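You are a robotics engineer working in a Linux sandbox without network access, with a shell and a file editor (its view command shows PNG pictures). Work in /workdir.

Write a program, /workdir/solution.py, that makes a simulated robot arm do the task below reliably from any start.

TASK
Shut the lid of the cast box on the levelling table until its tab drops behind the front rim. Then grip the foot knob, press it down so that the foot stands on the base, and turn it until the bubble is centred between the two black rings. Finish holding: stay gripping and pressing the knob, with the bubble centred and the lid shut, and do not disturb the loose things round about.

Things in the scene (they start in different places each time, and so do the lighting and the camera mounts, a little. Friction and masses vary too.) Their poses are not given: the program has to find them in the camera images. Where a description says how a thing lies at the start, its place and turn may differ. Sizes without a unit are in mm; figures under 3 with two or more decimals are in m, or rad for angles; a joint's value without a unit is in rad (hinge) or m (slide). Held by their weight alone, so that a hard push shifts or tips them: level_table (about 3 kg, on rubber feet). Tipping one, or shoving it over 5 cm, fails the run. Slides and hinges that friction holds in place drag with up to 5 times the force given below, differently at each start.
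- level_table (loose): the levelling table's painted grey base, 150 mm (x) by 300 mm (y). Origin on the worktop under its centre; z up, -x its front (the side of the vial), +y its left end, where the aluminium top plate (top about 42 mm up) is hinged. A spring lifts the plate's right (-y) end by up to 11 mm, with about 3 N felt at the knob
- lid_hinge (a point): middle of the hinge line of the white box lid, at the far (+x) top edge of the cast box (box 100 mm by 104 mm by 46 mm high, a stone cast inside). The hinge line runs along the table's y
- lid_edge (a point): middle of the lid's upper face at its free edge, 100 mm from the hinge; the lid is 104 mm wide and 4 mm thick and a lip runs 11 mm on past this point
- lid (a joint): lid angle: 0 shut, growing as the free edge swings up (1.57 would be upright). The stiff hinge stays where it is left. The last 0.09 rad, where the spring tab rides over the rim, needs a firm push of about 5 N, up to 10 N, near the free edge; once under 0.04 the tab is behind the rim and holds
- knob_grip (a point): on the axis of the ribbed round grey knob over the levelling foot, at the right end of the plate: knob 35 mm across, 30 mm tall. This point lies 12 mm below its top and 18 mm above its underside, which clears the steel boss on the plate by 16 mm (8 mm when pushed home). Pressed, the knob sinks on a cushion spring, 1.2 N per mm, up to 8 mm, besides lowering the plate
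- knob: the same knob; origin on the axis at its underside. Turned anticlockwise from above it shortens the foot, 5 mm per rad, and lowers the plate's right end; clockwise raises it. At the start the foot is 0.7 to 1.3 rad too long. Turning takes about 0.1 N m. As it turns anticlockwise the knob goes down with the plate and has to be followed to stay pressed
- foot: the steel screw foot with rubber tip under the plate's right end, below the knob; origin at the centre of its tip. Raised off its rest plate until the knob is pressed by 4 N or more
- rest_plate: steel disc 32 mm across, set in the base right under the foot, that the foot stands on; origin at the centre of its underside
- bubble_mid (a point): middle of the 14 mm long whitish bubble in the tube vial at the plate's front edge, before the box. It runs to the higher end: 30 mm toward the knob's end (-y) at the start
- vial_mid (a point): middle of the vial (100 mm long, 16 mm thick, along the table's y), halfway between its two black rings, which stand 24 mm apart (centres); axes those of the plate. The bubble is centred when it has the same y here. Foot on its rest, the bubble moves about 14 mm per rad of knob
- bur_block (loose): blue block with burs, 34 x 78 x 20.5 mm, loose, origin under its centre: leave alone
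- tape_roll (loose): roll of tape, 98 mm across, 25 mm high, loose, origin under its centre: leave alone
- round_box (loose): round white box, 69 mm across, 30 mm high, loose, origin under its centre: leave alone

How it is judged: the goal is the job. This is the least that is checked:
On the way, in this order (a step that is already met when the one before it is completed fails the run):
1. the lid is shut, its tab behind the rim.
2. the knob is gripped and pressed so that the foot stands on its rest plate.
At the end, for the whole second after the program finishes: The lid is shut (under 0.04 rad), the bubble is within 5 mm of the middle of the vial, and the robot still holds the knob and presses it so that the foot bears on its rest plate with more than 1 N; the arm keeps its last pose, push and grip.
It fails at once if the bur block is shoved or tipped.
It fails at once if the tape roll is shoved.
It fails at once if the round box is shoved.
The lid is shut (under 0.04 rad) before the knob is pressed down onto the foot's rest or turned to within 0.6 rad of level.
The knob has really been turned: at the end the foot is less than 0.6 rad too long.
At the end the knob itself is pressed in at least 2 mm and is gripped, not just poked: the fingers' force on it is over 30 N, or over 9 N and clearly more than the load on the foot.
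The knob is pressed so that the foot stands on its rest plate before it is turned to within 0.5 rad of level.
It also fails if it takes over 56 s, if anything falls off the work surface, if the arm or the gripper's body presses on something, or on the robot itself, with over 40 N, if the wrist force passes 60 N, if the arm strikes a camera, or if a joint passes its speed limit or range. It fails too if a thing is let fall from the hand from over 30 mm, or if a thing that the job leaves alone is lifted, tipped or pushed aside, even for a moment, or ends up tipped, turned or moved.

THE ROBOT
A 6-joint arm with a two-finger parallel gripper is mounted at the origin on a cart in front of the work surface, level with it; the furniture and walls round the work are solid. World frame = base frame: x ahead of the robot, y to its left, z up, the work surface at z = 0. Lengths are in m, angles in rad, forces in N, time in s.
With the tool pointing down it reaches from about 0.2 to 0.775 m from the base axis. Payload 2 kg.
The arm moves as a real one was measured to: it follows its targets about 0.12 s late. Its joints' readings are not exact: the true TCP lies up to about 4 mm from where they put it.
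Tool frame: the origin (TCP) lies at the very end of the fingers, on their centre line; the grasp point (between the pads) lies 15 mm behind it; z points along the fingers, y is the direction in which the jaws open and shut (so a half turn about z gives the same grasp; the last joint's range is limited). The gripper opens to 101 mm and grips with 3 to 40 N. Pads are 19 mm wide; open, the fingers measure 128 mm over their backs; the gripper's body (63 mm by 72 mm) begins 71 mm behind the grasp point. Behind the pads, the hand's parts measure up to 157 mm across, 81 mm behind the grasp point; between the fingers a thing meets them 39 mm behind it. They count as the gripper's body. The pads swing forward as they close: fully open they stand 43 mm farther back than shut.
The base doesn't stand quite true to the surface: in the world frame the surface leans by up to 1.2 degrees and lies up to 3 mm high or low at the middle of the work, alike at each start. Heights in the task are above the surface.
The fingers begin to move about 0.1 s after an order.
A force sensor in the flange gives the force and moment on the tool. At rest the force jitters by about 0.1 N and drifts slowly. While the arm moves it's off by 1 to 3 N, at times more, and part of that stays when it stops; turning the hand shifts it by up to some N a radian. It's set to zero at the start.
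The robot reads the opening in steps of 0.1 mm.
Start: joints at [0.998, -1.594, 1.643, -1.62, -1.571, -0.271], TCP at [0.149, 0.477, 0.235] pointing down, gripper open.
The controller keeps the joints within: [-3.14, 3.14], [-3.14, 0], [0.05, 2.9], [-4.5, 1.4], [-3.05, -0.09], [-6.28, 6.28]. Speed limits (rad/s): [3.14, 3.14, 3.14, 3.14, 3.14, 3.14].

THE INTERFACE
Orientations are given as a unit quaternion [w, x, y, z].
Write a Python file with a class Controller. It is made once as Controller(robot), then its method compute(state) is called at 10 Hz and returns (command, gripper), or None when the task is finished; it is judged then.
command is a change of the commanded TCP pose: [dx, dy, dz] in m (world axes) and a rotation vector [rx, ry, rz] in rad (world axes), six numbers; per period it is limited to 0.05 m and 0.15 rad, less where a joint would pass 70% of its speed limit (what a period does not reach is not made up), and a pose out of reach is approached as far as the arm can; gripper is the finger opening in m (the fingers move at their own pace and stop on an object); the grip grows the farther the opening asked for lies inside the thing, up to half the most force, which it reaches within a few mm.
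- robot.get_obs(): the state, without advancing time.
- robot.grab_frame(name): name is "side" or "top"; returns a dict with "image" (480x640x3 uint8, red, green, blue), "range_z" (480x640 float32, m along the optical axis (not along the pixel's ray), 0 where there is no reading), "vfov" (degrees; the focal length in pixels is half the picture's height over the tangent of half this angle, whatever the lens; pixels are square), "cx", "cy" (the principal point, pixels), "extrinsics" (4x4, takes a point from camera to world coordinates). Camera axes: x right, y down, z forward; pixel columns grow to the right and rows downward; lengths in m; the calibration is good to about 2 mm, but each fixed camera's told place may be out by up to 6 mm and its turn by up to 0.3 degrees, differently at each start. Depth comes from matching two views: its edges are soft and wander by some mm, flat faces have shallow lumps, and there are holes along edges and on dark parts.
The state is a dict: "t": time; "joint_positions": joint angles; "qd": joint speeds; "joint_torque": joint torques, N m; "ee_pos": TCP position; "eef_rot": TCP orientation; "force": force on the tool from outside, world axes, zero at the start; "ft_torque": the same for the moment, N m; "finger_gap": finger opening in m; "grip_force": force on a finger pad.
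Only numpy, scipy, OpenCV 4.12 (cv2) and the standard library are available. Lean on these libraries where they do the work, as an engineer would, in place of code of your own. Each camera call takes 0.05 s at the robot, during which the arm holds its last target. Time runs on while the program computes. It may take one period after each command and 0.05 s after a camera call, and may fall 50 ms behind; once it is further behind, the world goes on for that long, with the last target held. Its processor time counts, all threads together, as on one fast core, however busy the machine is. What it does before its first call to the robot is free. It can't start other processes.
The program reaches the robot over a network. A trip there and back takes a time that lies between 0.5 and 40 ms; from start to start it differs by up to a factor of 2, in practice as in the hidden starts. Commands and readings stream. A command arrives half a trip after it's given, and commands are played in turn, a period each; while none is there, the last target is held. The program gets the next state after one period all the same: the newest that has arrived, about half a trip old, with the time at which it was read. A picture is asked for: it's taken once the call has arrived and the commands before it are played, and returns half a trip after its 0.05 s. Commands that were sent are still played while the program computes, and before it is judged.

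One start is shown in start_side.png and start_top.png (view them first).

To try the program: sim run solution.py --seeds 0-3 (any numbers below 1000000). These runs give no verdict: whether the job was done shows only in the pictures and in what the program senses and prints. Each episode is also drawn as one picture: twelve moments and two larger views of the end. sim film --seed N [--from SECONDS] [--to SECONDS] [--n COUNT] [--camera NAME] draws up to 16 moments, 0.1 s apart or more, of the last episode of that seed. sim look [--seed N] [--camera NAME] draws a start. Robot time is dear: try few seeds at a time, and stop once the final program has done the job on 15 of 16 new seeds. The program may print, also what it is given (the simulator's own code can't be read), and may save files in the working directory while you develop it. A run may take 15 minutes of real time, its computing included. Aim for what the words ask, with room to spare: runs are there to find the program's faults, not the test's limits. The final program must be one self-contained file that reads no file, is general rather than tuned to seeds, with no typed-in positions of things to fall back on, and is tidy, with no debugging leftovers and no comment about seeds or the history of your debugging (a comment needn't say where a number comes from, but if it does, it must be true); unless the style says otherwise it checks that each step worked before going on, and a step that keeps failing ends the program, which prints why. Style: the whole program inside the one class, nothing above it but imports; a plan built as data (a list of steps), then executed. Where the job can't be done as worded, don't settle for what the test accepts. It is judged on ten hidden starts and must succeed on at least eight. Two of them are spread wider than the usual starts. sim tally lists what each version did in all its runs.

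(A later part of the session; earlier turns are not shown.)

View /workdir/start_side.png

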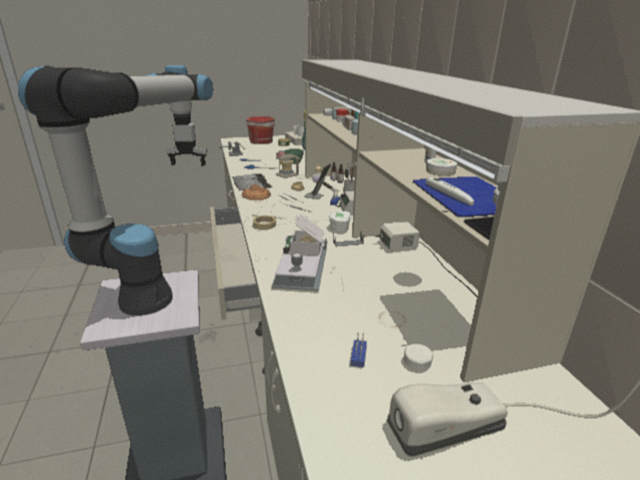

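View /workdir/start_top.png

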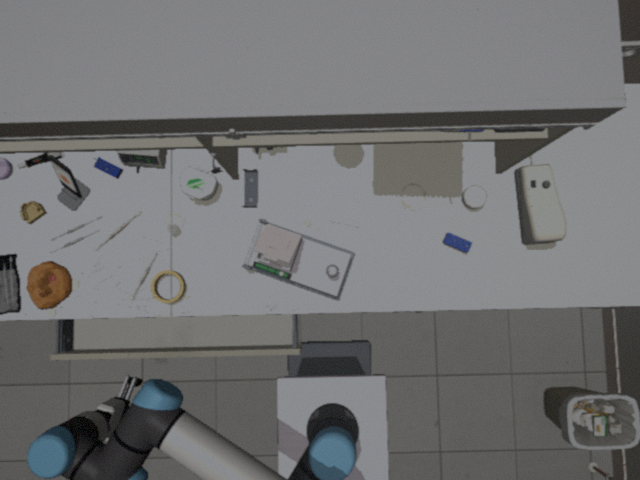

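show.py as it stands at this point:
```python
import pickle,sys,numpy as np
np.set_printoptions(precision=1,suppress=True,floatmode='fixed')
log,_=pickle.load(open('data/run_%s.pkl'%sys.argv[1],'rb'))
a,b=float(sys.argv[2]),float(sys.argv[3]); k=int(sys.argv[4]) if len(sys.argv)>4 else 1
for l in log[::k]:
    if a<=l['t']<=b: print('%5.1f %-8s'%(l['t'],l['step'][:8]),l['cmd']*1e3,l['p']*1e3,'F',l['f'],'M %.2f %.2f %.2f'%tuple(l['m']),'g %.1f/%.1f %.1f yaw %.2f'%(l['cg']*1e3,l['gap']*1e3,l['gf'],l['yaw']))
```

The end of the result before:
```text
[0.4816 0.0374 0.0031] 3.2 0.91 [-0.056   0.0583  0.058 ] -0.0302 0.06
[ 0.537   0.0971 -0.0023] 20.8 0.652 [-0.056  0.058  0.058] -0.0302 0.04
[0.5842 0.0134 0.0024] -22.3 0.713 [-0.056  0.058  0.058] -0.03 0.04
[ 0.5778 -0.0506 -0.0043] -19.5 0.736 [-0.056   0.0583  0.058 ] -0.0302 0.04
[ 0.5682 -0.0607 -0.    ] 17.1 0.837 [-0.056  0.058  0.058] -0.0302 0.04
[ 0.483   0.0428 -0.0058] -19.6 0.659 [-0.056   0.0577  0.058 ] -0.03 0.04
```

```bash
cd /workdir; cat > go.sh <<'E'
cat solution.py devtail.py > dev.py; sim run dev.py --seeds $1
E
sh go.sh 0; T=$(ls -t data/run_* | head -1 | sed 's/.*run_//;s/.pkl//'); python show.py $T 3 40 | cut -c1-150
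```

```text
seed 0: ran (36.61 s)
  peaks (forces smoothed over 0.04 s; joint_speed as a share of its limit): {'wrist_N': 27.32, 'joint_speed': 0.39}
  printed:
    >> find the table 0.0
    >> shut the lid 0.4
    lid -0.029496258585329116 0.09063915126503046
    >> centre on the knob 10.3
    >> grip the knob 23.6
    >> press the knob 24.2
    >> centre the bubble 28.5
    bubble 28.5167 -0.012499999999999999
    bubble 28.8 -0.011999999999999999
    bubble 29.0833 -0.011999999999999999
    bubble 31.3583 -0.003499999999999998
    bubble 31.6333 -0.003499999999999998
    bubble 31.9167 -0.0029999999999999975
    bubble 32.9 -0.0009999999999999979
    bubble 33.1833 -0.001249999999999998
    bubble 33.4583 -0.001249999999999998
    bubble 34.1333 2.168404344971009e-18
    bubble 34.4167 -0.0007499999999999985
    bubble 34.7 0.0002500000000000024
    Done: lid shut, knob held down, bubble centred.
    TAG 23825870 t 35.2833 origin [0.584 0.013 0.002] yaw -22.0
seed 0 drawn, picture: /workdir/pics/film_7_0.png
1 run
  3.0 shut the [  1.6  88.5 235.0] [-46.0 103.4 235.1] F [ 8.9 -6.5  0.0] M -0.20 -0.36 -0.09 g 0.0/-0.0 0.0 yaw 0.22
  3.1 shut the [ 16.1  84.0 235.0] [-24.2  96.6 235.1] F [ 9.1 -4.4  0.2] M -0.22 -0.37 -0.09 g 0.0/-0.0 0.0 yaw 0.16
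  3.2 shut the [ 26.8  80.8 235.0] [ -5.4  90.8 235.1] F [ 8.6 -6.4 -0.3] M -0.24 -0.36 -0.08 g 0.0/-0.0 0.0 yaw 0.11
  3.3 shut the [ 33.5  78.7 235.0] [ 10.2  85.9 235.0] F [ 9.0 -6.4 -0.9] M -0.25 -0.37 -0.09 g 0.0/-0.0 0.0 yaw 0.07
  3.4 shut the [ 35.8  78.0 235.0] [ 22.3  82.2 235.0] F [ 8.5 -6.8  0.3] M -0.26 -0.37 -0.09 g 0.0/-0.0 0.0 yaw 0.04
  3.5 shut the [ 35.8  78.0 226.7] [ 30.4  79.6 234.9] F [ 9.0 -5.9 -0.4] M -0.24 -0.39 -0.09 g 0.0/-0.0 0.0 yaw 0.01
  3.6 shut the [ 35.8  78.0 207.1] [ 34.5  78.4 234.4] F [ 8.6 -6.8 -0.1] M -0.27 -0.37 -0.10 g 0.0/-0.0 0.0 yaw 0.00
  3.7 shut the [ 35.8  78.0 183.6] [ 35.8  78.1 228.5] F [ 9.0 -6.7  1.5] M -0.24 -0.33 -0.10 g 0.0/-0.0 0.0 yaw 0.00
  3.8 shut the [ 35.8  78.0 163.9] [ 36.2  78.2 213.3] F [ 9.3 -7.0  1.4] M -0.24 -0.32 -0.10 g 0.0/-0.0 0.0 yaw 0.00
  3.9 shut the [ 35.8  78.0 155.6] [ 36.1  78.1 192.1] F [ 9.3 -7.0 -0.9] M -0.24 -0.31 -0.10 g 0.0/-0.0 0.0 yaw 0.00
  4.0 shut the [ 35.8  78.0 155.6] [ 35.8  78.0 171.9] F [ 7.8 -6.2 -1.2] M -0.23 -0.31 -0.09 g 0.0/-0.0 0.0 yaw -0.00
  4.1 shut the [ 35.8  78.0 155.6] [ 35.6  77.9 159.9] F [ 9.2 -7.0 -1.1] M -0.25 -0.32 -0.09 g 0.0/-0.0 0.0 yaw -0.00
  4.2 shut the [ 35.8  78.0 155.6] [ 35.7  78.0 156.3] F [ 8.9 -6.3  0.1] M -0.22 -0.32 -0.09 g 0.0/-0.0 0.0 yaw -0.00
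  4.3 shut the [ 35.8  78.0 155.6] [ 35.7  78.0 155.7] F [ 9.4 -6.4 -0.0] M -0.23 -0.33 -0.10 g 0.0/-0.0 0.0 yaw -0.00
  4.4 shut the [ 35.8  78.0 155.6] [ 35.8  78.0 155.6] F [ 8.9 -6.5 -0.0] M -0.24 -0.32 -0.09 g 0.0/-0.0 0.0 yaw -0.00
  4.5 shut the [ 35.8  78.0 155.6] [ 35.8  78.0 155.6] F [ 0.2  0.1 -0.0] M -0.23 -0.33 -0.10 g 0.0/-0.0 0.0 yaw -0.00
  4.6 shut the [ 33.0  78.0 153.8] [ 35.8  78.0 155.6] F [ 0.1  0.1 -0.2] M -0.24 -0.33 -0.11 g 0.0/-0.0 0.0 yaw -0.00
  4.7 shut the [ 30.2  78.0 151.8] [ 35.6  78.0 155.5] F [0.1 0.0 0.4] M -0.23 -0.38 -0.11 g 0.0/-0.0 0.0 yaw -0.00
  4.8 shut the [ 27.6  78.0 149.7] [ 33.8  78.0 154.3] F [-0.1 -0.2 -0.3] M -0.24 -0.32 -0.10 g 0.0/-0.0 0.0 yaw -0.00
  4.9 shut the [ 25.0  78.0 147.5] [ 31.2  78.0 152.5] F [ 0.1 -0.1 -0.1] M -0.24 -0.32 -0.09 g 0.0/-0.0 0.0 yaw -0.00
  5.0 shut the [ 22.4  78.0 145.3] [ 28.6  78.0 150.5] F [-0.2 -0.4 -0.1] M -0.26 -0.32 -0.10 g 0.0/-0.0 0.0 yaw -0.00
  5.1 shut the [ 19.4  78.0 143.6] [ 26.0  78.0 148.3] F [-0.4 -0.5 -0.2] M -0.25 -0.32 -0.10 g 0.0/-0.0 0.0 yaw -0.00
  5.2 shut the [ 16.3  78.0 141.6] [ 23.3  78.0 146.2] F [-0.2 -1.0 -0.1] M -0.25 -0.32 -0.10 g 0.0/-0.0 0.0 yaw -0.00
  5.3 shut the [ 13.4  78.0 139.5] [ 20.4  78.0 144.2] F [ 0.5  0.2 -0.4] M -0.23 -0.34 -0.10 g 0.0/-0.0 0.0 yaw -0.00
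  5.4 shut the [ 10.5  78.0 137.2] [ 17.5  78.0 142.3] F [-0.3  0.1 -0.5] M -0.24 -0.33 -0.10 g 0.0/-0.0 0.0 yaw -0.00
  5.5 shut the [  7.8  78.0 134.7] [ 14.7  78.0 140.3] F [ 1.7 -0.7 -0.0] M -0.29 -0.92 -0.10 g 0.0/0.0 0.7 yaw -0.00
  5.6 shut the [  5.1  78.0 132.1] [ 11.9  78.0 138.2] F [ 1.3 -0.5  0.5] M -0.30 -0.88 -0.09 g 0.0/0.0 0.7 yaw -0.00
  5.7 shut the [  2.5  78.0 129.3] [  9.1  78.0 135.8] F [ 1.8 -0.8  0.3] M -0.33 -0.88 -0.10 g 0.0/0.0 0.6 yaw -0.00
  5.8 shut the [ -0.0  78.0 126.4] [  6.3  78.0 133.2] F [ 1.4 -0.1  0.4] M -0.31 -0.84 -0.09 g 0.0/0.0 0.6 yaw -0.00
  5.9 shut the [ -2.4  78.0 123.3] [  3.7  78.0 130.5] F [ 1.8 -1.0  1.1] M -0.32 -0.84 -0.09 g 0.0/0.0 0.6 yaw -0.00
  6.0 shut the [ -4.6  78.0 120.1] [  1.2  78.0 127.6] F [1.9 0.4 1.0] M -0.30 -0.80 -0.09 g 0.0/0.0 0.6 yaw -0.00
  6.1 shut the [ -6.7  78.0 116.8] [ -1.2  78.0 124.6] F [1.1 0.5 0.6] M -0.30 -0.77 -0.09 g 0.0/0.0 0.6 yaw -0.00
  6.2 shut the [ -8.7  78.0 113.3] [ -3.5  78.0 121.5] F [ 1.8 -0.3  1.1] M -0.31 -0.78 -0.10 g 0.0/0.0 0.6 yaw -0.00
  6.3 shut the [-10.5  78.0 109.7] [ -5.7  78.0 118.2] F [ 0.9 -0.5  1.0] M -0.30 -0.74 -0.10 g 0.0/0.0 0.6 yaw -0.00
  6.4 shut the [-10.5  78.0 109.7] [ -7.7  78.0 114.7] F [ 1.3 -0.6  1.0] M -0.31 -0.73 -0.09 g 0.0/0.0 0.6 yaw -0.00
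  6.5 shut the [-10.5  78.0 109.7] [ -9.5  78.0 111.4] F [ 0.5 -0.5  0.9] M -0.29 -0.65 -0.09 g 0.0/0.0 0.6 yaw -0.00
  6.6 shut the [-10.5  78.0 108.5] [-10.2  78.0 110.1] F [ 1.0 -0.5  1.1] M -0.29 -0.69 -0.08 g 0.0/0.0 0.6 yaw -0.00
  6.7 shut the [-10.5  78.0 107.3] [-10.3  78.0 109.8] F [ 0.9 -0.1  1.3] M -0.30 -0.64 -0.09 g 0.0/0.0 0.6 yaw -0.00
  6.8 shut the [-10.5  78.0 106.1] [-10.3  78.0 109.0] F [-0.7 -0.5  1.5] M -0.37 -0.33 -0.09 g 0.0/0.0 0.6 yaw -0.00
  6.9 shut the [-10.5  78.0 104.9] [-10.5  78.0 107.8] F [-1.4 -0.6  2.3] M -0.38 -0.08 -0.10 g 0.0/0.0 0.6 yaw -0.00
  7.0 shut the [-10.5  78.0 103.7] [-10.5  78.0 106.6] F [-1.5 -0.1  1.5] M -0.33 -0.05 -0.10 g 0.0/0.0 0.6 yaw -0.00
  7.1 shut the [-10.5  78.0 102.5] [-10.5  78.0 105.4] F [-1.6 -0.0  1.7] M -0.32 -0.02 -0.10 g 0.0/0.0 0.6 yaw -0.00
  7.2 shut the [-10.5  78.0 101.3] [-10.5  78.0 104.2] F [-1.4  0.3  1.5] M -0.30 -0.01 -0.11 g 0.0/0.0 0.6 yaw -0.00
  7.3 shut the [-10.5  78.0 100.1] [-10.5  78.0 103.0] F [-0.7 -0.3  1.3] M -0.32 -0.03 -0.11 g 0.0/0.0 0.6 yaw 0.00
  7.4 shut the [-10.5  78.0  98.9] [-10.5  78.0 101.8] F [-0.7 -0.5  1.7] M -0.32 -0.04 -0.11 g 0.0/0.0 0.6 yaw 0.00
  7.5 shut the [-10.5  78.0  97.7] [-10.5  78.0 100.6] F [-0.5 -0.4  1.6] M -0.33 -0.01 -0.11 g 0.0/0.0 0.6 yaw -0.00
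  7.6 shut the [-10.5  78.0  96.5] [-10.6  78.0  99.4] F [-2.0 -0.3  3.2] M -0.45 0.44 -0.12 g 0.0/0.0 1.5 yaw 0.00
  7.7 shut the [-10.5  78.0  95.3] [-10.6  78.0  98.3] F [-2.2 -0.3  2.9] M -0.46 0.45 -0.12 g 0.0/0.0 1.4 yaw 0.00
  7.8 shut the [-10.5  78.0  94.1] [-10.6  78.0  97.1] F [-1.3  0.3  1.9] M -0.39 0.16 -0.11 g 0.0/0.0 0.9 yaw 0.00
  7.9 shut the [-10.5  78.0  92.9] [-10.6  78.0  95.8] F [-0.8  0.3  1.3] M -0.32 -0.07 -0.11 g 0.0/0.0 0.5 yaw -0.00
  8.0 shut the [-10.5  78.0  91.7] [-10.5  78.0  94.6] F [-0.7 -0.2  1.0] M -0.30 -0.15 -0.10 g 0.0/0.0 0.3 yaw 0.00
  8.1 shut the [-10.5  78.0  90.5] [-10.6  78.0  93.4] F [-1.1  0.3  1.9] M -0.40 0.08 -0.11 g 0.0/0.0 0.7 yaw 0.00
  8.2 shut the [-10.5  78.0  89.7] [-10.5  77.9  92.5] F [-3.9 -2.9  8.0] M -1.32 0.96 -0.14 g 0.0/0.0 3.7 yaw -0.00
  8.3 shut the [-10.5  78.0  89.2] [-10.5  77.5  91.5] F [-5.8 -6.6 12.0] M -2.53 1.59 -0.15 g 0.0/0.1 5.7 yaw -0.00
  8.4 shut the [-10.5  78.0  89.2] [-10.4  77.3  90.8] F [-9.0 -8.8 19.0] M -3.14 2.57 -0.17 g 0.0/0.3 9.1 yaw -0.00
  8.5 shut the [-10.5  78.0  89.2] [-10.4  77.3  90.7] F [-10.7  -9.0  23.2] M -3.39 3.20 -0.19 g 0.0/0.3 11.2 yaw -0.00
  8.6 shut the [-10.5  78.0  89.2] [-10.4  77.3  90.6] F [-11.2  -9.3  24.0] M -3.46 3.35 -0.20 g 0.0/0.3 11.5 yaw -0.00
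  8.7 shut the [-10.5  78.0  89.2] [-10.3  77.3  90.7] F [-11.2  -9.2  23.9] M -3.47 3.36 -0.19 g 0.0/0.3 11.6 yaw -0.00
  8.8 shut the [-10.5  78.0  97.6] [-10.4  77.3  90.6] F [-11.2  -9.4  24.0] M -3.47 3.35 -0.19 g 0.0/0.3 11.6 yaw -0.00
  8.9 shut the [-10.5  78.0 116.1] [-10.5  77.3  91.0] F [-7.3 -8.2 12.7] M -2.91 2.00 -0.16 g 0.0/0.3 6.4 yaw -0.00
  9.0 shut the [-10.5  78.0 134.6] [-10.7  77.8  95.9] F [-0.4 -1.0 -1.1] M -0.25 -0.31 -0.10 g 0.0/-0.0 0.0 yaw -0.00
  9.1 shut the [-10.5  78.0 143.0] [-10.5  78.0 110.0] F [-0.5 -0.3 -1.1] M -0.25 -0.32 -0.10 g 0.0/-0.0 0.0 yaw -0.00
  9.2 shut the [-10.3  73.7 143.0] [-10.2  78.1 127.3] F [ 0.3 -0.8  0.4] M -0.25 -0.33 -0.10 g 68.0/-0.0 0.0 yaw -0.00
  9.3 shut the [ -9.6  62.1 143.0] [-10.1  77.8 138.8] F [0.1 0.1 0.5] M -0.18 -0.32 -0.10 g 68.0/-0.0 0.0 yaw 0.00
  9.4 shut the [ -8.6  44.6 143.0] [-10.1  74.6 142.4] F [-0.6  0.5  0.0] M -0.12 -0.30 -0.10 g 68.0/8.2 0.0 yaw 0.00
  9.5 shut the [ -7.3  23.0 143.0] [ -9.7  65.4 142.9] F [-0.5  1.1 -0.4] M -0.09 -0.32 -0.10 g 68.0/20.9 0.0 yaw 0.00
  9.6 shut the [ -6.0  -1.1 143.0] [ -8.8  50.2 143.0] F [0.8 0.2 1.0] M -0.15 -0.31 -0.09 g 68.0/33.6 0.0 yaw 0.00
  9.7 shut the [ -4.5 -25.9 143.0] [ -7.6  30.3 143.0] F [-0.0  0.7 -0.3] M -0.18 -0.31 -0.10 g 68.0/46.2 0.0 yaw 0.00
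  9.8 shut the [ -3.2 -50.0 143.0] [ -6.2   7.4 143.0] F [-0.1  0.7  0.6] M -0.19 -0.33 -0.11 g 68.0/59.0 0.0 yaw 0.00
  9.9 shut the [ -1.9 -71.6 143.0] [ -4.7 -16.9 143.1] F [-1.1  0.4 -0.2] M -0.24 -0.32 -0.10 g 68.0/67.9 0.0 yaw 0.00
 10.0 shut the [ -0.9 -89.1 143.0] [ -3.4 -41.0 143.1] F [-0.7  0.5 -0.9] M -0.29 -0.32 -0.10 g 68.0/68.0 0.0 yaw -0.00
 10.1 shut the [  -0.2 -100.7  143.0] [ -2.1 -63.2 143.0] F [0.4 0.0 0.7] M -0.29 -0.33 -0.10 g 68.0/68.0 0.0 yaw -0.00
 10.2 shut the [   0.0 -105.0  143.0] [ -1.1 -81.9 143.0] F [-0.9 -0.6 -1.0] M -0.36 -0.32 -0.10 g 68.0/68.0 0.0 yaw -0.00
 10.3 centre o [   0.0 -105.0  142.5] [ -0.4 -95.4 143.1] F [ 0.3 -0.8  0.5] M -0.36 -0.35 -0.10 g 68.0/68.0 0.0 yaw -0.00
 10.7 centre o [   0.0 -105.0  141.1] [   0.0 -105.0  143.0] F [-0.3  0.4  0.5] M -0.22 -0.32 -0.10 g 68.0/68.0 0.0 yaw 0.00
 10.8 centre o [   0.0 -105.0  138.9] [   0.0 -105.0  142.6] F [-0.4 -0.1  0.4] M -0.22 -0.32 -0.10 g 68.0/68.0 0.0 yaw 0.02
 10.9 centre o [  -0.0 -105.0  136.2] [   0.0 -105.0  141.5] F [ 0.2  0.6 -0.3] M -0.21 -0.32 -0.09 g 68.0/68.0 0.0 yaw 0.06
 11.0 centre o [   0.0 -105.0  133.1] [   0.0 -105.0  139.7] F [0.1 0.6 0.2] M -0.21 -0.31 -0.10 g 68.0/68.0 0.0 yaw 0.12
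 11.1 centre o [  -0.0 -105.0  129.7] [   0.0 -105.0  137.2] F [-1.1  0.4 -0.2] M -0.21 -0.30 -0.08 g 68.0/68.0 0.0 yaw 0.21
 11.2 centre o [   0.0 -105.0  126.3] [   0.0 -105.0  134.2] F [-2.0  2.2 -1.1] M -0.18 -0.29 -0.08 g 68.0/68.0 0.0 yaw 0.31
 11.3 centre o [  -0.0 -105.0  122.9] [   0.0 -105.0  131.0] F [-1.2  2.2  0.1] M -0.13 -0.30 -0.07 g 68.0/68.0 0.0 yaw 0.43
 11.4 centre o [   0.0 -105.0  119.8] [   0.0 -105.0  127.5] F [-1.3  2.7 -0.8] M -0.11 -0.27 -0.06 g 68.0/68.0 0.0 yaw 0.55
 11.5 centre o [  -0.0 -105.0  117.1] [   0.0 -105.0  124.2] F [-2.3  4.2 -0.2] M -0.08 -0.25 -0.05 g 68.0/68.0 0.0 yaw 0.67
 11.6 centre o [  -0.0 -105.0  114.9] [  -0.0 -105.0  121.0] F [-3.5  4.5  0.4] M -0.06 -0.22 -0.04 g 68.0/68.0 0.0 yaw 0.79
 11.7 centre o [   0.0 -105.0  113.5] [  -0.0 -105.0  118.1] F [-3.1  5.2  0.4] M -0.04 -0.23 -0.04 g 68.0/68.0 0.0 yaw 0.89
 11.8 centre o [  -0.0 -105.0  113.0] [  -0.0 -105.0  115.8] F [-4.4  5.5 -0.1] M -0.03 -0.19 -0.03 g 68.0/68.0 0.0 yaw 0.97
 11.9 centre o [  -0.0 -105.0  112.0] [  -0.0 -105.0  114.2] F [-3.7  6.5  0.4] M -0.00 -0.19 -0.03 g 68.0/68.0 0.0 yaw 1.03
 12.0 centre o [   0.0 -105.0  109.2] [   0.0 -105.0  113.2] F [-4.6  5.4 -0.4] M -0.05 -0.17 -0.02 g 68.0/68.0 0.0 yaw 1.06
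 12.1 centre o [  -0.0 -105.0  105.0] [   0.0 -105.0  112.2] F [-4.6  6.2  0.4] M -0.02 -0.17 -0.03 g 68.0/68.0 0.0 yaw 1.07
 12.2 centre o [   0.0 -105.0  100.0] [   0.1 -105.0  110.0] F [-5.3  6.1  0.3] M -0.02 -0.16 -0.03 g 68.0/68.0 0.0 yaw 1.07
 12.3 centre o [   0.0 -105.0   94.5] [   0.0 -105.0  106.3] F [-5.3  6.7  0.1] M -0.01 -0.14 -0.02 g 68.0/68.0 0.0 yaw 1.07
 12.4 centre o [  -0.0 -105.0   89.0] [   0.1 -105.0  101.7] F [-6.0  6.1 -0.2] M -0.04 -0.15 -0.03 g 68.0/68.0 0.0 yaw 1.07
 12.5 centre o [   0.0 -105.0   84.0] [   0.0 -105.0   96.5] F [-4.8  6.7 -0.2] M -0.02 -0.16 -0.03 g 68.0/68.0 0.0 yaw 1.07
 12.6 centre o [  -0.0 -105.0   79.8] [   0.0 -105.0   91.1] F [-5.2  6.2  0.5] M -0.03 -0.16 -0.02 g 68.0/68.0 0.0 yaw 1.07
 12.7 centre o [   0.0 -105.0   77.0] [   0.0 -105.0   86.0] F [-5.1  6.1 -0.3] M -0.01 -0.16 -0.03 g 68.0/68.0 0.0 yaw 1.07
 12.8 centre o [   0.0 -105.0   76.0] [  -0.0 -105.0   81.5] F [-4.8  6.3 -0.3] M -0.01 -0.16 -0.03 g 68.0/68.0 0.0 yaw 1.07
 12.9 centre o [   0.0 -105.0   76.0] [  -0.0 -105.0   78.3] F [-4.9  5.4 -0.1] M -0.04 -0.15 -0.03 g 68.0/68.0 0.0 yaw 1.07
 13.0 centre o [   0.0 -105.0   76.0] [  -0.1 -105.0   76.6] F [-4.2  5.9  0.1] M -0.03 -0.18 -0.02 g 68.0/68.0 0.0 yaw 1.07
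 13.1 centre o [   0.0 -105.0   76.0] [  -0.0 -105.0   76.1] F [-4.5  6.1  0.4] M -0.02 -0.18 -0.03 g 68.0/68.0 0.0 yaw 1.07
 13.2 centre o [   0.0 -105.0   76.0] [  -0.0 -105.0   76.0] F [-4.6  6.0  0.5] M -0.03 -0.17 -0.03 g 68.0/68.0 0.0 yaw 1.07
 13.3 centre o [   0.0 -105.0   76.0] [  -0.0 -105.0   76.0] F [-4.3  5.8  0.4] M -0.03 -0.17 -0.03 g 68.0/68.0 0.0 yaw 1.07
 13.4 centre o [   0.0 -105.0   76.0] [  -0.0 -105.0   76.0] F [-0.2  0.1  0.0] M -0.03 -0.17 -0.03 g 66.5/68.0 0.0 yaw 1.07
 13.5 centre o [   0.0 -105.0   76.0] [   0.0 -105.0   76.0] F [-0.1  0.2  0.2] M -0.03 -0.16 -0.02 g 65.0/68.0 0.0 yaw 1.07
 13.6 centre o [   0.0 -105.0   76.0] [   0.0 -105.0   76.0] F [-0.1  0.1  0.1] M -0.03 -0.17 -0.02 g 63.5/66.5 0.0 yaw 1.07
 13.7 centre o [   0.0 -105.0   76.0] [  -0.0 -105.0   76.0] F [-0.2 -0.0  0.0] M -0.03 -0.17 -0.03 g 62.0/65.0 0.0 yaw 1.07
 13.8 centre o [   0.0 -105.0   76.0] [  -0.0 -105.0   76.0] F [0.2 0.1 0.0] M -0.03 -0.17 -0.03 g 60.5/63.5 0.0 yaw 1.07
 13.9 centre o [   0.0 -105.0   76.0] [  -0.0 -105.0   76.0] F [-0.3  0.1 -0.0] M -0.03 -0.16 -0.03 g 59.0/62.0 0.0 yaw 1.07
 14.0 centre o [   0.0 -105.0   76.0] [  -0.0 -105.0   76.0] F [-0.1  0.2  0.3] M -0.02 -0.16 -0.03 g 57.5/60.5 0.0 yaw 1.07
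 14.1 centre o [   0.0 -105.0   76.0] [  -0.0 -105.0   76.0] F [ 0.1 -0.1  0.2] M -0.02 -0.16 -0.03 g 56.0/59.0 0.0 yaw 1.07
 14.2 centre o [   0.0 -105.0   76.0] [  -0.0 -105.0   76.0] F [-0.2  0.0  0.2] M -0.03 -0.17 -0.02 g 54.5/57.5 0.0 yaw 1.07
 14.3 centre o [   0.0 -105.0   76.0] [   0.0 -105.0   76.0] F [-0.3  0.2  0.3] M -0.02 -0.16 -0.03 g 53.0/55.9 0.0 yaw 1.07
 14.4 centre o [   0.0 -105.0   76.0] [  -0.0 -105.0   76.0] F [-0.2  0.5  0.3] M -0.03 -0.18 -0.03 g 51.5/54.6 0.0 yaw 1.07
 14.5 centre o [   0.0 -105.0   76.0] [  -0.0 -105.0   76.0] F [-0.4  0.1  0.1] M -0.03 -0.17 -0.02 g 50.0/53.0 0.0 yaw 1.07
 14.6 centre o [   0.0 -105.0   76.0] [  -0.0 -105.0   76.0] F [-0.1  0.2  0.2] M -0.02 -0.16 -0.03 g 48.5/51.5 0.0 yaw 1.07
 14.7 centre o [   0.0 -105.0   76.0] [   0.0 -105.0   76.0] F [-0.0  0.1  0.2] M -0.02 -0.17 -0.03 g 47.0/50.0 0.0 yaw 1.07
 14.8 centre o [   0.0 -105.0   76.0] [  -0.0 -105.0   76.0] F [-0.2  0.1 -0.0] M -0.02 -0.17 -0.03 g 45.5/48.5 0.0 yaw 1.07
< truncated lines 143-218 >
... [  -2.1 -104.3   76.0] [  -2.3 -104.7   75.9] F [-3.7 -5.4  1.2] M -2.23 0.85 -0.13 g 33.5/33.8 3.4 yaw -0.50
 22.5 centre o [  -2.2 -104.5   76.0] [  -2.3 -104.8   75.9] F [-3.5 -4.7  1.2] M -2.10 0.73 -0.13 g 33.5/33.6 3.1 yaw -0.50
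 22.6 centre o [  -2.3 -104.6   76.0] [  -2.3 -104.9   75.9] F [-2.8 -4.4  1.0] M -1.89 0.60 -0.13 g 33.5/33.6 2.7 yaw -0.50
 22.7 centre o [  -2.4 -104.8   76.0] [  -2.4 -105.0   76.0] F [-2.3 -3.9  0.9] M -1.66 0.45 -0.13 g 33.5/33.6 2.3 yaw -0.50
 22.8 centre o [  -2.5 -105.0   76.0] [  -2.4 -105.1   76.0] F [-1.8 -2.6  0.3] M -1.43 0.32 -0.12 g 33.5/33.6 1.9 yaw -0.50
 22.9 centre o [  -2.6 -105.2   76.0] [  -2.5 -105.1   76.0] F [-1.5 -2.3  0.7] M -1.20 0.18 -0.12 g 33.5/33.6 1.5 yaw -0.50
 23.0 centre o [  -2.7 -105.3   76.0] [  -2.5 -105.2   76.0] F [-1.1 -1.8  0.9] M -0.98 0.04 -0.13 g 33.5/33.5 1.1 yaw -0.50
 23.1 centre o [  -2.8 -105.5   76.0] [  -2.6 -105.3   76.0] F [-0.5 -1.2  0.5] M -0.77 -0.09 -0.13 g 33.5/33.5 0.7 yaw -0.50
 23.2 centre o [  -2.8 -105.5   76.0] [  -2.7 -105.4   76.1] F [-0.5 -0.4  0.3] M -0.57 -0.20 -0.12 g 33.5/33.5 0.4 yaw -0.50
 23.3 centre o [  -2.8 -105.5   76.0] [  -2.7 -105.5   76.0] F [-0.1  0.2  0.3] M -0.35 -0.33 -0.12 g 33.5/33.5 0.3 yaw -0.50
 23.4 centre o [  -2.8 -105.5   76.0] [  -2.7 -105.5   76.1] F [-0.1  0.2  0.2] M -0.30 -0.36 -0.12 g 33.5/33.5 0.3 yaw -0.50
 23.5 centre o [  -2.8 -105.5   76.0] [  -2.7 -105.5   76.1] F [-0.2  0.4  0.1] M -0.28 -0.36 -0.12 g 33.5/33.5 0.3 yaw -0.50
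 23.6 grip the [  -2.8 -105.5   76.0] [  -2.7 -105.5   76.1] F [-0.1  0.2  0.1] M -0.30 -0.38 -0.12 g 20.0/33.5 0.3 yaw -0.50
 23.7 grip the [  -2.8 -105.5   76.0] [  -2.7 -105.5   76.1] F [-0.1  0.4  0.2] M -0.29 -0.37 -0.12 g 20.0/33.5 0.3 yaw -0.50
 23.8 grip the [  -2.8 -105.5   76.0] [  -2.7 -105.5   76.1] F [ 0.0 -0.1  0.1] M -0.41 -0.36 -0.13 g 20.0/32.1 19.9 yaw -0.50
 23.9 grip the [  -2.8 -105.5   76.0] [  -2.7 -105.5   76.1] F [ 0.1 -0.1  0.3] M -0.39 -0.35 -0.13 g 20.0/32.1 19.9 yaw -0.50
 24.0 grip the [  -2.8 -105.5   76.0] [  -2.7 -105.5   76.1] F [-0.2  0.1  0.1] M -0.40 -0.35 -0.13 g 20.0/32.1 19.9 yaw -0.50
 24.1 grip the [  -2.8 -105.5   76.0] [  -2.7 -105.5   76.1] F [0.0 0.2 0.4] M -0.39 -0.35 -0.13 g 20.0/32.1 19.9 yaw -0.50
 24.2 press th [  -2.8 -105.6   75.5] [  -2.7 -105.5   76.1] F [0.2 0.3 0.5] M -0.40 -0.35 -0.13 g 20.0/32.1 19.9 yaw -0.50
 24.3 press th [  -2.8 -105.7   75.0] [  -2.7 -105.5   76.1] F [-0.1  0.1  0.3] M -0.38 -0.33 -0.13 g 20.0/32.1 19.9 yaw -0.50
 24.4 press th [  -2.8 -105.8   74.5] [  -2.7 -105.6   75.7] F [ 0.1 -0.1  0.7] M -0.34 -0.36 -0.13 g 20.0/32.1 19.9 yaw -0.50
 24.5 press th [  -2.8 -105.9   74.0] [  -2.7 -105.7   75.3] F [-0.3 -0.0  0.8] M -0.28 -0.35 -0.13 g 20.0/32.1 19.8 yaw -0.50
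 24.6 press th [  -2.8 -106.0   73.5] [  -2.7 -105.7   74.8] F [-0.3  0.8  0.8] M -0.20 -0.37 -0.13 g 20.0/32.1 19.7 yaw -0.50
 24.7 press th [  -2.8 -106.1   73.0] [  -2.7 -105.8   74.3] F [-0.8  0.3  0.8] M -0.15 -0.36 -0.14 g 20.0/32.1 19.7 yaw -0.50
 24.8 press th [  -2.8 -106.2   72.5] [  -2.7 -105.9   73.8] F [-0.8  0.5  0.9] M -0.08 -0.37 -0.14 g 20.0/32.1 19.6 yaw -0.50
 24.9 press th [  -2.8 -106.3   72.0] [  -2.7 -106.0   73.3] F [-0.6  0.6  1.0] M -0.02 -0.38 -0.14 g 20.0/32.1 19.5 yaw -0.50
 25.0 press th [  -2.8 -106.4   71.5] [  -2.7 -106.0   72.8] F [-0.3  0.8  1.2] M 0.05 -0.40 -0.15 g 20.0/32.1 19.5 yaw -0.50
 25.1 press th [  -2.8 -106.5   71.0] [  -2.6 -106.1   72.3] F [-0.2  0.5  1.1] M 0.13 -0.41 -0.15 g 20.0/32.1 19.4 yaw -0.50
 25.2 press th [  -2.8 -106.6   70.5] [  -2.6 -106.2   71.9] F [-0.1  0.9  1.2] M 0.19 -0.42 -0.15 g 20.0/32.1 19.4 yaw -0.50
 25.3 press th [  -2.8 -106.7   70.0] [  -2.6 -106.3   71.4] F [-0.3  1.2  1.3] M 0.27 -0.42 -0.15 g 20.0/32.1 19.3 yaw -0.50
 25.4 press th [  -2.8 -106.8   69.5] [  -2.6 -106.3   70.9] F [0.2 1.5 1.5] M 0.35 -0.45 -0.16 g 20.0/32.1 19.3 yaw -0.50
 25.5 press th [  -2.8 -106.9   69.0] [  -2.6 -106.4   70.4] F [-0.1  1.6  1.6] M 0.42 -0.45 -0.16 g 20.0/32.1 19.2 yaw -0.50
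 25.6 press th [  -2.8 -107.0   68.5] [  -2.6 -106.5   69.9] F [0.3 1.5 1.8] M 0.50 -0.47 -0.16 g 20.0/32.1 19.2 yaw -0.50
 25.7 press th [  -2.8 -107.1   68.0] [  -2.6 -106.5   69.4] F [-0.5  1.9  2.3] M 0.58 -0.48 -0.16 g 20.0/32.1 19.1 yaw -0.50
 25.8 press th [  -2.8 -107.2   67.5] [  -2.6 -106.6   68.9] F [-0.4  1.9  2.8] M 0.71 -0.44 -0.16 g 20.0/32.1 19.2 yaw -0.50
 25.9 press th [  -2.8 -107.3   67.0] [  -2.6 -106.6   68.5] F [-0.3  2.6  3.0] M 0.84 -0.40 -0.16 g 20.0/32.1 19.2 yaw -0.50
 26.0 press th [  -2.8 -107.4   66.5] [  -2.6 -106.7   68.0] F [-0.4  2.9  4.0] M 0.97 -0.36 -0.17 g 20.0/32.1 19.2 yaw -0.50
 26.1 press th [  -2.8 -107.5   66.0] [  -2.6 -106.7   67.5] F [-0.4  3.1  4.5] M 1.10 -0.31 -0.16 g 20.0/32.1 19.3 yaw -0.50
 26.2 press th [  -2.8 -107.6   65.5] [  -2.6 -106.8   67.0] F [-0.9  3.4  4.3] M 1.22 -0.25 -0.16 g 20.0/32.1 19.3 yaw -0.50
 26.3 press th [  -2.8 -107.7   65.0] [  -2.5 -106.8   66.6] F [-0.9  3.6  4.7] M 1.35 -0.19 -0.17 g 20.0/32.1 19.4 yaw -0.50
 26.4 press th [  -2.8 -107.8   64.5] [  -2.5 -106.9   66.1] F [-1.1  3.9  5.2] M 1.48 -0.14 -0.17 g 20.0/32.1 19.4 yaw -0.50
 26.5 press th [  -2.8 -107.9   64.0] [  -2.5 -106.9   65.6] F [-1.6  4.5  5.8] M 1.62 -0.08 -0.17 g 20.0/32.1 19.4 yaw -0.50
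 26.6 press th [  -2.8 -108.0   63.5] [  -2.5 -106.9   65.2] F [-1.6  4.6  5.9] M 1.74 -0.02 -0.17 g 20.0/32.1 19.5 yaw -0.50
 26.7 press th [  -2.8 -108.1   63.0] [  -2.5 -107.0   64.7] F [-1.7  5.2  6.4] M 1.90 0.03 -0.17 g 20.0/32.1 19.5 yaw -0.50
 26.8 press th [  -2.8 -108.2   62.5] [  -2.5 -107.0   64.2] F [-1.6  5.4  7.2] M 2.02 0.07 -0.17 g 20.0/32.1 19.6 yaw -0.50
 26.9 press th [  -2.8 -108.3   62.0] [  -2.5 -107.0   63.8] F [-1.9  5.9  7.4] M 2.16 0.14 -0.18 g 20.0/32.1 19.6 yaw -0.50
 27.0 press th [  -2.8 -108.4   61.5] [  -2.5 -107.1   63.3] F [-1.8  6.5  8.3] M 2.31 0.19 -0.17 g 20.0/32.1 19.7 yaw -0.50
 27.1 press th [  -2.8 -108.5   61.0] [  -2.5 -107.1   62.8] F [-2.0  7.3  7.9] M 2.46 0.25 -0.18 g 20.0/32.1 19.7 yaw -0.50
 27.2 press th [  -2.8 -108.6   60.5] [  -2.4 -107.2   62.5] F [-3.8  6.5 10.5] M 2.07 0.86 -0.18 g 20.0/32.1 19.6 yaw -0.50
 27.3 press th [  -2.8 -108.6   60.5] [  -2.4 -107.3   62.1] F [-4.9  7.7 15.6] M 2.43 1.25 -0.16 g 20.0/32.1 20.2 yaw -0.50
 27.4 press th [  -2.8 -108.6   60.5] [  -2.3 -107.4   61.9] F [-5.8  7.8 18.7] M 2.33 1.62 -0.15 g 20.0/32.1 20.3 yaw -0.50
 27.5 press th [  -2.8 -108.6   60.5] [  -2.3 -107.4   61.8] F [-6.4  8.0 19.4] M 2.35 1.77 -0.14 g 20.0/32.1 20.4 yaw -0.50
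 27.6 press th [  -2.8 -108.6   61.0] [  -2.3 -107.4   61.8] F [-6.7  7.9 19.3] M 2.34 1.79 -0.15 g 20.0/32.1 20.4 yaw -0.50
 27.7 press th [  -2.8 -108.6   61.5] [  -2.3 -107.4   61.8] F [-6.2  7.9 18.5] M 2.36 1.73 -0.14 g 20.0/32.1 20.4 yaw -0.50
 27.8 press th [  -2.8 -108.6   62.0] [  -2.4 -107.4   62.0] F [-5.2  7.9 15.3] M 2.39 1.37 -0.14 g 20.0/32.1 20.1 yaw -0.50
 27.9 press th [  -2.8 -108.6   62.5] [  -2.5 -107.4   62.2] F [-3.9  8.0 11.5] M 2.47 0.89 -0.15 g 20.0/32.1 19.7 yaw -0.50
 28.0 press th [  -2.8 -108.6   63.0] [  -2.5 -107.4   62.5] F [-2.9  8.3  8.3] M 2.53 0.45 -0.15 g 20.0/32.1 19.5 yaw -0.50
 28.1 press th [  -2.8 -108.6   63.5] [  -2.6 -107.4   62.9] F [-2.7  8.2  8.1] M 2.56 0.38 -0.15 g 20.0/32.1 19.4 yaw -0.50
 28.2 press th [  -2.8 -108.6   63.5] [  -2.6 -107.4   63.4] F [-2.7  8.4  7.2] M 2.57 0.31 -0.15 g 20.0/32.1 19.4 yaw -0.50
 28.3 press th [  -2.8 -108.6   63.5] [  -2.6 -107.4   63.8] F [-2.4  8.5  6.7] M 2.59 0.27 -0.15 g 20.0/32.1 19.4 yaw -0.50
 28.4 press th [  -2.8 -108.6   63.5] [  -2.5 -107.4   64.0] F [-2.0  8.5  7.0] M 2.60 0.14 -0.15 g 20.0/32.1 19.3 yaw -0.50
 28.5 centre t [  -2.8 -108.6   63.5] [  -2.5 -107.4   64.0] F [-1.6  8.3  6.8] M 2.61 0.13 -0.15 g 20.0/32.1 19.3 yaw -0.50
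 28.7 centre t [  -2.8 -108.6   63.5] [  -2.5 -107.4   64.1] F [-1.5  8.3  6.6] M 2.61 0.12 -0.15 g 20.0/32.1 19.3 yaw -0.50
 28.8 centre t [  -2.8 -108.6   63.5] [  -2.5 -107.4   64.0] F [-1.3  8.5  6.6] M 2.61 0.12 -0.15 g 20.0/32.1 19.3 yaw -0.50
 29.0 centre t [  -2.8 -108.6   63.5] [  -2.5 -107.4   64.0] F [-1.5  8.6  6.6] M 2.61 0.12 -0.15 g 20.0/32.1 19.3 yaw -0.50
 29.1 centre t [  -2.8 -108.6   63.5] [  -2.6 -107.4   64.0] F [-1.6  8.4  6.7] M 2.61 0.12 -0.15 g 20.0/32.1 19.3 yaw -0.50
 29.3 centre t [  -2.8 -108.6   63.5] [  -2.5 -107.4   64.0] F [-1.8  8.7  6.5] M 2.61 0.12 -0.15 g 20.0/32.1 19.3 yaw -0.50
 29.4 centre t [  -2.8 -108.6   63.3] [  -2.5 -107.4   64.1] F [-1.4  8.4  6.6] M 2.60 0.13 -0.15 g 20.0/32.1 19.3 yaw -0.50
 29.5 centre t [  -2.8 -108.6   63.1] [  -2.5 -107.4   64.0] F [-1.8  8.6  6.6] M 2.61 0.14 -0.20 g 20.0/32.1 19.3 yaw -0.50
 29.6 centre t [  -2.8 -108.6   62.9] [  -2.6 -107.4   63.9] F [-2.3  8.6  6.4] M 2.57 0.17 -0.20 g 20.0/32.1 19.3 yaw -0.47
 29.7 centre t [  -2.8 -108.6   62.7] [  -2.6 -107.4   63.7] F [-1.1  8.4  6.2] M 2.53 0.17 -0.20 g 20.0/32.1 19.3 yaw -0.44
 29.8 centre t [  -2.8 -108.6   62.5] [  -2.6 -107.4   63.5] F [-2.1  9.3  7.2] M 2.50 0.21 -0.19 g 20.0/32.1 19.3 yaw -0.40
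 29.9 centre t [  -2.8 -108.6   62.4] [  -2.6 -107.4   63.3] F [-1.6  9.2  7.0] M 2.45 0.23 -0.20 g 20.0/32.1 19.3 yaw -0.36
 30.0 centre t [  -2.8 -108.6   62.2] [  -2.6 -107.5   63.2] F [-1.8  9.2  6.9] M 2.41 0.26 -0.19 g 20.0/32.1 19.3 yaw -0.32
 30.1 centre t [  -2.8 -108.6   62.0] [  -2.6 -107.5   62.9] F [-1.3  8.5  7.0] M 2.35 0.27 -0.20 g 20.0/32.1 19.2 yaw -0.28
 30.2 centre t [  -2.8 -108.6   61.8] [  -2.6 -107.5   62.8] F [-1.4  9.4  7.2] M 2.34 0.30 -0.19 g 20.0/32.1 19.2 yaw -0.25
 30.3 centre t [  -2.8 -108.6   61.6] [  -2.6 -107.5   62.6] F [-1.8  9.7  7.0] M 2.29 0.34 -0.19 g 20.0/32.1 19.2 yaw -0.21
 30.4 centre t [  -2.8 -108.6   61.4] [  -2.6 -107.6   62.4] F [-1.3  9.1  6.2] M 2.24 0.35 -0.19 g 20.0/32.1 19.2 yaw -0.17
 30.5 centre t [  -2.8 -108.6   61.2] [  -2.6 -107.6   62.2] F [-1.2  9.1  7.1] M 2.21 0.37 -0.19 g 20.0/32.1 19.2 yaw -0.13
 30.6 centre t [  -2.8 -108.6   61.0] [  -2.6 -107.6   62.0] F [-1.9  8.8  7.2] M 2.16 0.41 -0.19 g 20.0/32.1 19.2 yaw -0.09
 30.7 centre t [  -2.8 -108.6   60.8] [  -2.6 -107.6   61.8] F [-1.9  9.3  7.4] M 2.13 0.45 -0.18 g 20.0/32.1 19.2 yaw -0.06
 30.8 centre t [  -2.8 -108.6   60.6] [  -2.6 -107.6   61.6] F [-2.5  9.7  7.8] M 2.10 0.49 -0.17 g 20.0/32.1 19.2 yaw -0.02
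 30.9 centre t [  -2.8 -108.6   60.5] [  -2.7 -107.7   61.4] F [-2.2  9.8  7.4] M 2.05 0.50 -0.18 g 20.0/32.1 19.1 yaw 0.02
 31.0 centre t [  -2.8 -108.6   60.3] [  -2.7 -107.7   61.2] F [-2.5  9.3  7.6] M 2.00 0.55 -0.17 g 20.0/32.1 19.1 yaw 0.06
 31.1 centre t [  -2.8 -108.6   60.1] [  -2.7 -107.7   61.0] F [-2.2  9.7  7.1] M 1.96 0.57 -0.17 g 20.0/32.1 19.1 yaw 0.10
 31.2 centre t [  -2.8 -108.6   60.1] [  -2.7 -107.7   60.8] F [-2.4 10.5  7.3] M 1.93 0.60 -0.17 g 20.0/32.1 19.1 yaw 0.13
 31.3 centre t [  -2.8 -108.6   60.1] [  -2.7 -107.8   60.6] F [-2.2 10.6  6.5] M 1.88 0.60 -0.17 g 20.0/32.1 19.1 yaw 0.17
 31.4 centre t [  -2.8 -108.6   60.1] [  -2.7 -107.8   60.6] F [-2.2 10.3  7.2] M 1.88 0.62 -0.17 g 20.0/32.1 19.1 yaw 0.18
 31.5 centre t [  -2.8 -108.6   60.1] [  -2.7 -107.8   60.5] F [-2.2 10.3  7.1] M 1.87 0.64 -0.16 g 20.0/32.1 19.1 yaw 0.19
 31.6 centre t [  -2.8 -108.6   60.1] [  -2.7 -107.8   60.5] F [-2.2 10.2  7.0] M 1.88 0.64 -0.17 g 20.0/32.1 19.1 yaw 0.19
 31.8 centre t [  -2.8 -108.6   60.1] [  -2.7 -107.8   60.5] F [-2.2 10.3  7.2] M 1.88 0.64 -0.16 g 20.0/32.1 19.1 yaw 0.19
 31.9 centre t [  -2.8 -108.6   60.1] [  -2.7 -107.8   60.5] F [-2.4 10.4  7.1] M 1.87 0.63 -0.16 g 20.0/32.1 19.1 yaw 0.19
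 32.1 centre t [  -2.8 -108.6   60.1] [  -2.7 -107.8   60.5] F [-2.2 10.3  6.9] M 1.88 0.63 -0.17 g 20.0/32.1 19.1 yaw 0.19
 32.2 centre t [  -2.8 -108.6   59.9] [  -2.7 -107.8   60.5] F [-2.2 10.3  7.2] M 1.88 0.63 -0.16 g 20.0/32.1 19.1 yaw 0.19
 32.3 centre t [  -2.8 -108.6   59.7] [  -2.7 -107.8   60.5] F [-2.0 10.4  7.1] M 1.88 0.64 -0.16 g 20.0/32.1 19.1 yaw 0.19
 32.4 centre t [  -2.8 -108.6   59.6] [  -2.7 -107.8   60.4] F [-2.8 11.0  7.0] M 1.85 0.67 -0.16 g 20.0/32.1 19.1 yaw 0.21
 32.5 centre t [  -2.8 -108.6   59.4] [  -2.7 -107.8   60.2] F [-3.3 10.7  7.1] M 1.79 0.70 -0.16 g 20.0/32.1 19.1 yaw 0.24
 32.6 centre t [  -2.8 -108.6   59.2] [  -2.7 -107.8   60.1] F [-2.7  9.5  7.6] M 1.73 0.72 -0.16 g 20.0/32.1 19.1 yaw 0.28
 32.7 centre t [  -2.8 -108.6   59.2] [  -2.7 -107.8   59.9] F [-2.8 10.9  7.7] M 1.72 0.76 -0.16 g 20.0/32.1 19.1 yaw 0.31
 32.8 centre t [  -2.8 -108.6   59.2] [  -2.7 -107.9   59.7] F [-3.4 10.2  7.4] M 1.67 0.79 -0.16 g 20.0/32.1 19.1 yaw 0.34
 32.9 centre t [  -2.8 -108.6   59.2] [  -2.7 -107.9   59.7] F [-4.2 10.4  7.7] M 1.66 0.81 -0.14 g 20.0/32.1 19.1 yaw 0.35
 33.1 centre t [  -2.8 -108.6   59.2] [  -2.7 -107.9   59.6] F [-3.8 10.3  7.9] M 1.66 0.82 -0.14 g 20.0/32.1 19.1 yaw 0.36
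 33.2 centre t [  -2.8 -108.6   59.2] [  -2.7 -107.9   59.6] F [-4.1 10.6  8.0] M 1.65 0.81 -0.15 g 20.0/32.1 19.1 yaw 0.36
 33.4 centre t [  -2.8 -108.6   59.2] [  -2.7 -107.9   59.6] F [-3.9 10.3  7.8] M 1.66 0.82 -0.14 g 20.0/32.1 19.1 yaw 0.36
 33.5 centre t [  -2.8 -108.6   59.2] [  -2.7 -107.9   59.6] F [-4.1 10.6  7.9] M 1.66 0.82 -0.14 g 20.0/32.1 19.1 yaw 0.36
 33.6 centre t [  -2.8 -108.6   59.2] [  -2.7 -107.9   59.6] F [-4.1 10.5  7.8] M 1.66 0.82 -0.15 g 20.0/32.1 19.1 yaw 0.36
 33.7 centre t [  -2.8 -108.6   59.0] [  -2.7 -107.9   59.6] F [-4.1 10.5  7.9] M 1.65 0.82 -0.14 g 20.0/32.1 19.1 yaw 0.36
 33.8 centre t [  -2.8 -108.6   58.9] [  -2.7 -107.9   59.6] F [-3.5 10.5  7.8] M 1.65 0.82 -0.15 g 20.0/32.1 19.1 yaw 0.36
 33.9 centre t [  -2.8 -108.6   58.9] [  -2.7 -107.9   59.5] F [-3.6  9.9  7.6] M 1.60 0.83 -0.15 g 20.0/32.1 19.0 yaw 0.38
 34.0 centre t [  -2.8 -108.6   58.9] [  -2.7 -107.9   59.4] F [-3.8 10.3  7.6] M 1.56 0.84 -0.15 g 20.0/32.1 19.0 yaw 0.41
 34.1 centre t [  -2.8 -108.6   58.9] [  -2.7 -107.9   59.3] F [-3.7 10.5  7.4] M 1.57 0.86 -0.15 g 20.0/32.1 19.0 yaw 0.43
 34.3 centre t [  -2.8 -108.6   58.9] [  -2.7 -107.9   59.3] F [-3.6 10.7  7.2] M 1.57 0.85 -0.14 g 20.0/32.1 19.0 yaw 0.43
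 34.4 centre t [  -2.8 -108.6   58.9] [  -2.7 -107.9   59.3] F [-3.7 10.6  7.5] M 1.56 0.85 -0.15 g 20.0/32.1 19.0 yaw 0.43
 34.6 centre t [  -2.8 -108.6   58.9] [  -2.7 -107.9   59.3] F [-3.6 10.8  7.5] M 1.56 0.86 -0.15 g 20.0/32.1 19.0 yaw 0.43
 34.7 centre t [  -2.8 -108.6   58.9] [  -2.7 -107.9   59.3] F [-3.5 10.9  7.5] M 1.56 0.85 -0.15 g 20.0/32.1 19.0 yaw 0.43
 34.9 centre t [  -2.8 -108.6   58.9] [  -2.7 -107.9   59.3] F [-3.7 10.8  7.5] M 1.56 0.85 -0.15 g 20.0/32.1 19.0 yaw 0.43
 35.0 centre t [  -2.8 -108.6   58.9] [  -2.7 -107.9   59.3] F [-3.5 10.8  7.5] M 1.57 0.85 -0.15 g 20.0/32.1 19.0 yaw 0.43
 35.1 centre t [  -2.8 -108.6   58.9] [  -2.7 -107.9   59.3] F [-3.2 10.4  7.5] M 1.56 0.84 -0.13 g 20.0/32.1 19.0 yaw 0.43
 35.2 centre t [  -2.8 -108.6   58.9] [  -2.7 -107.9   59.3] F [-3.9 10.7  7.3] M 1.55 0.86 0.03 g 20.0/32.1 19.0 yaw 0.42
 35.3 centre t [  -2.8 -108.6   58.9] [  -2.7 -107.9   59.3] F [-3.9 10.6  7.1] M 1.53 0.84 0.04 g 20.0/32.1 19.0 yaw 0.42
```

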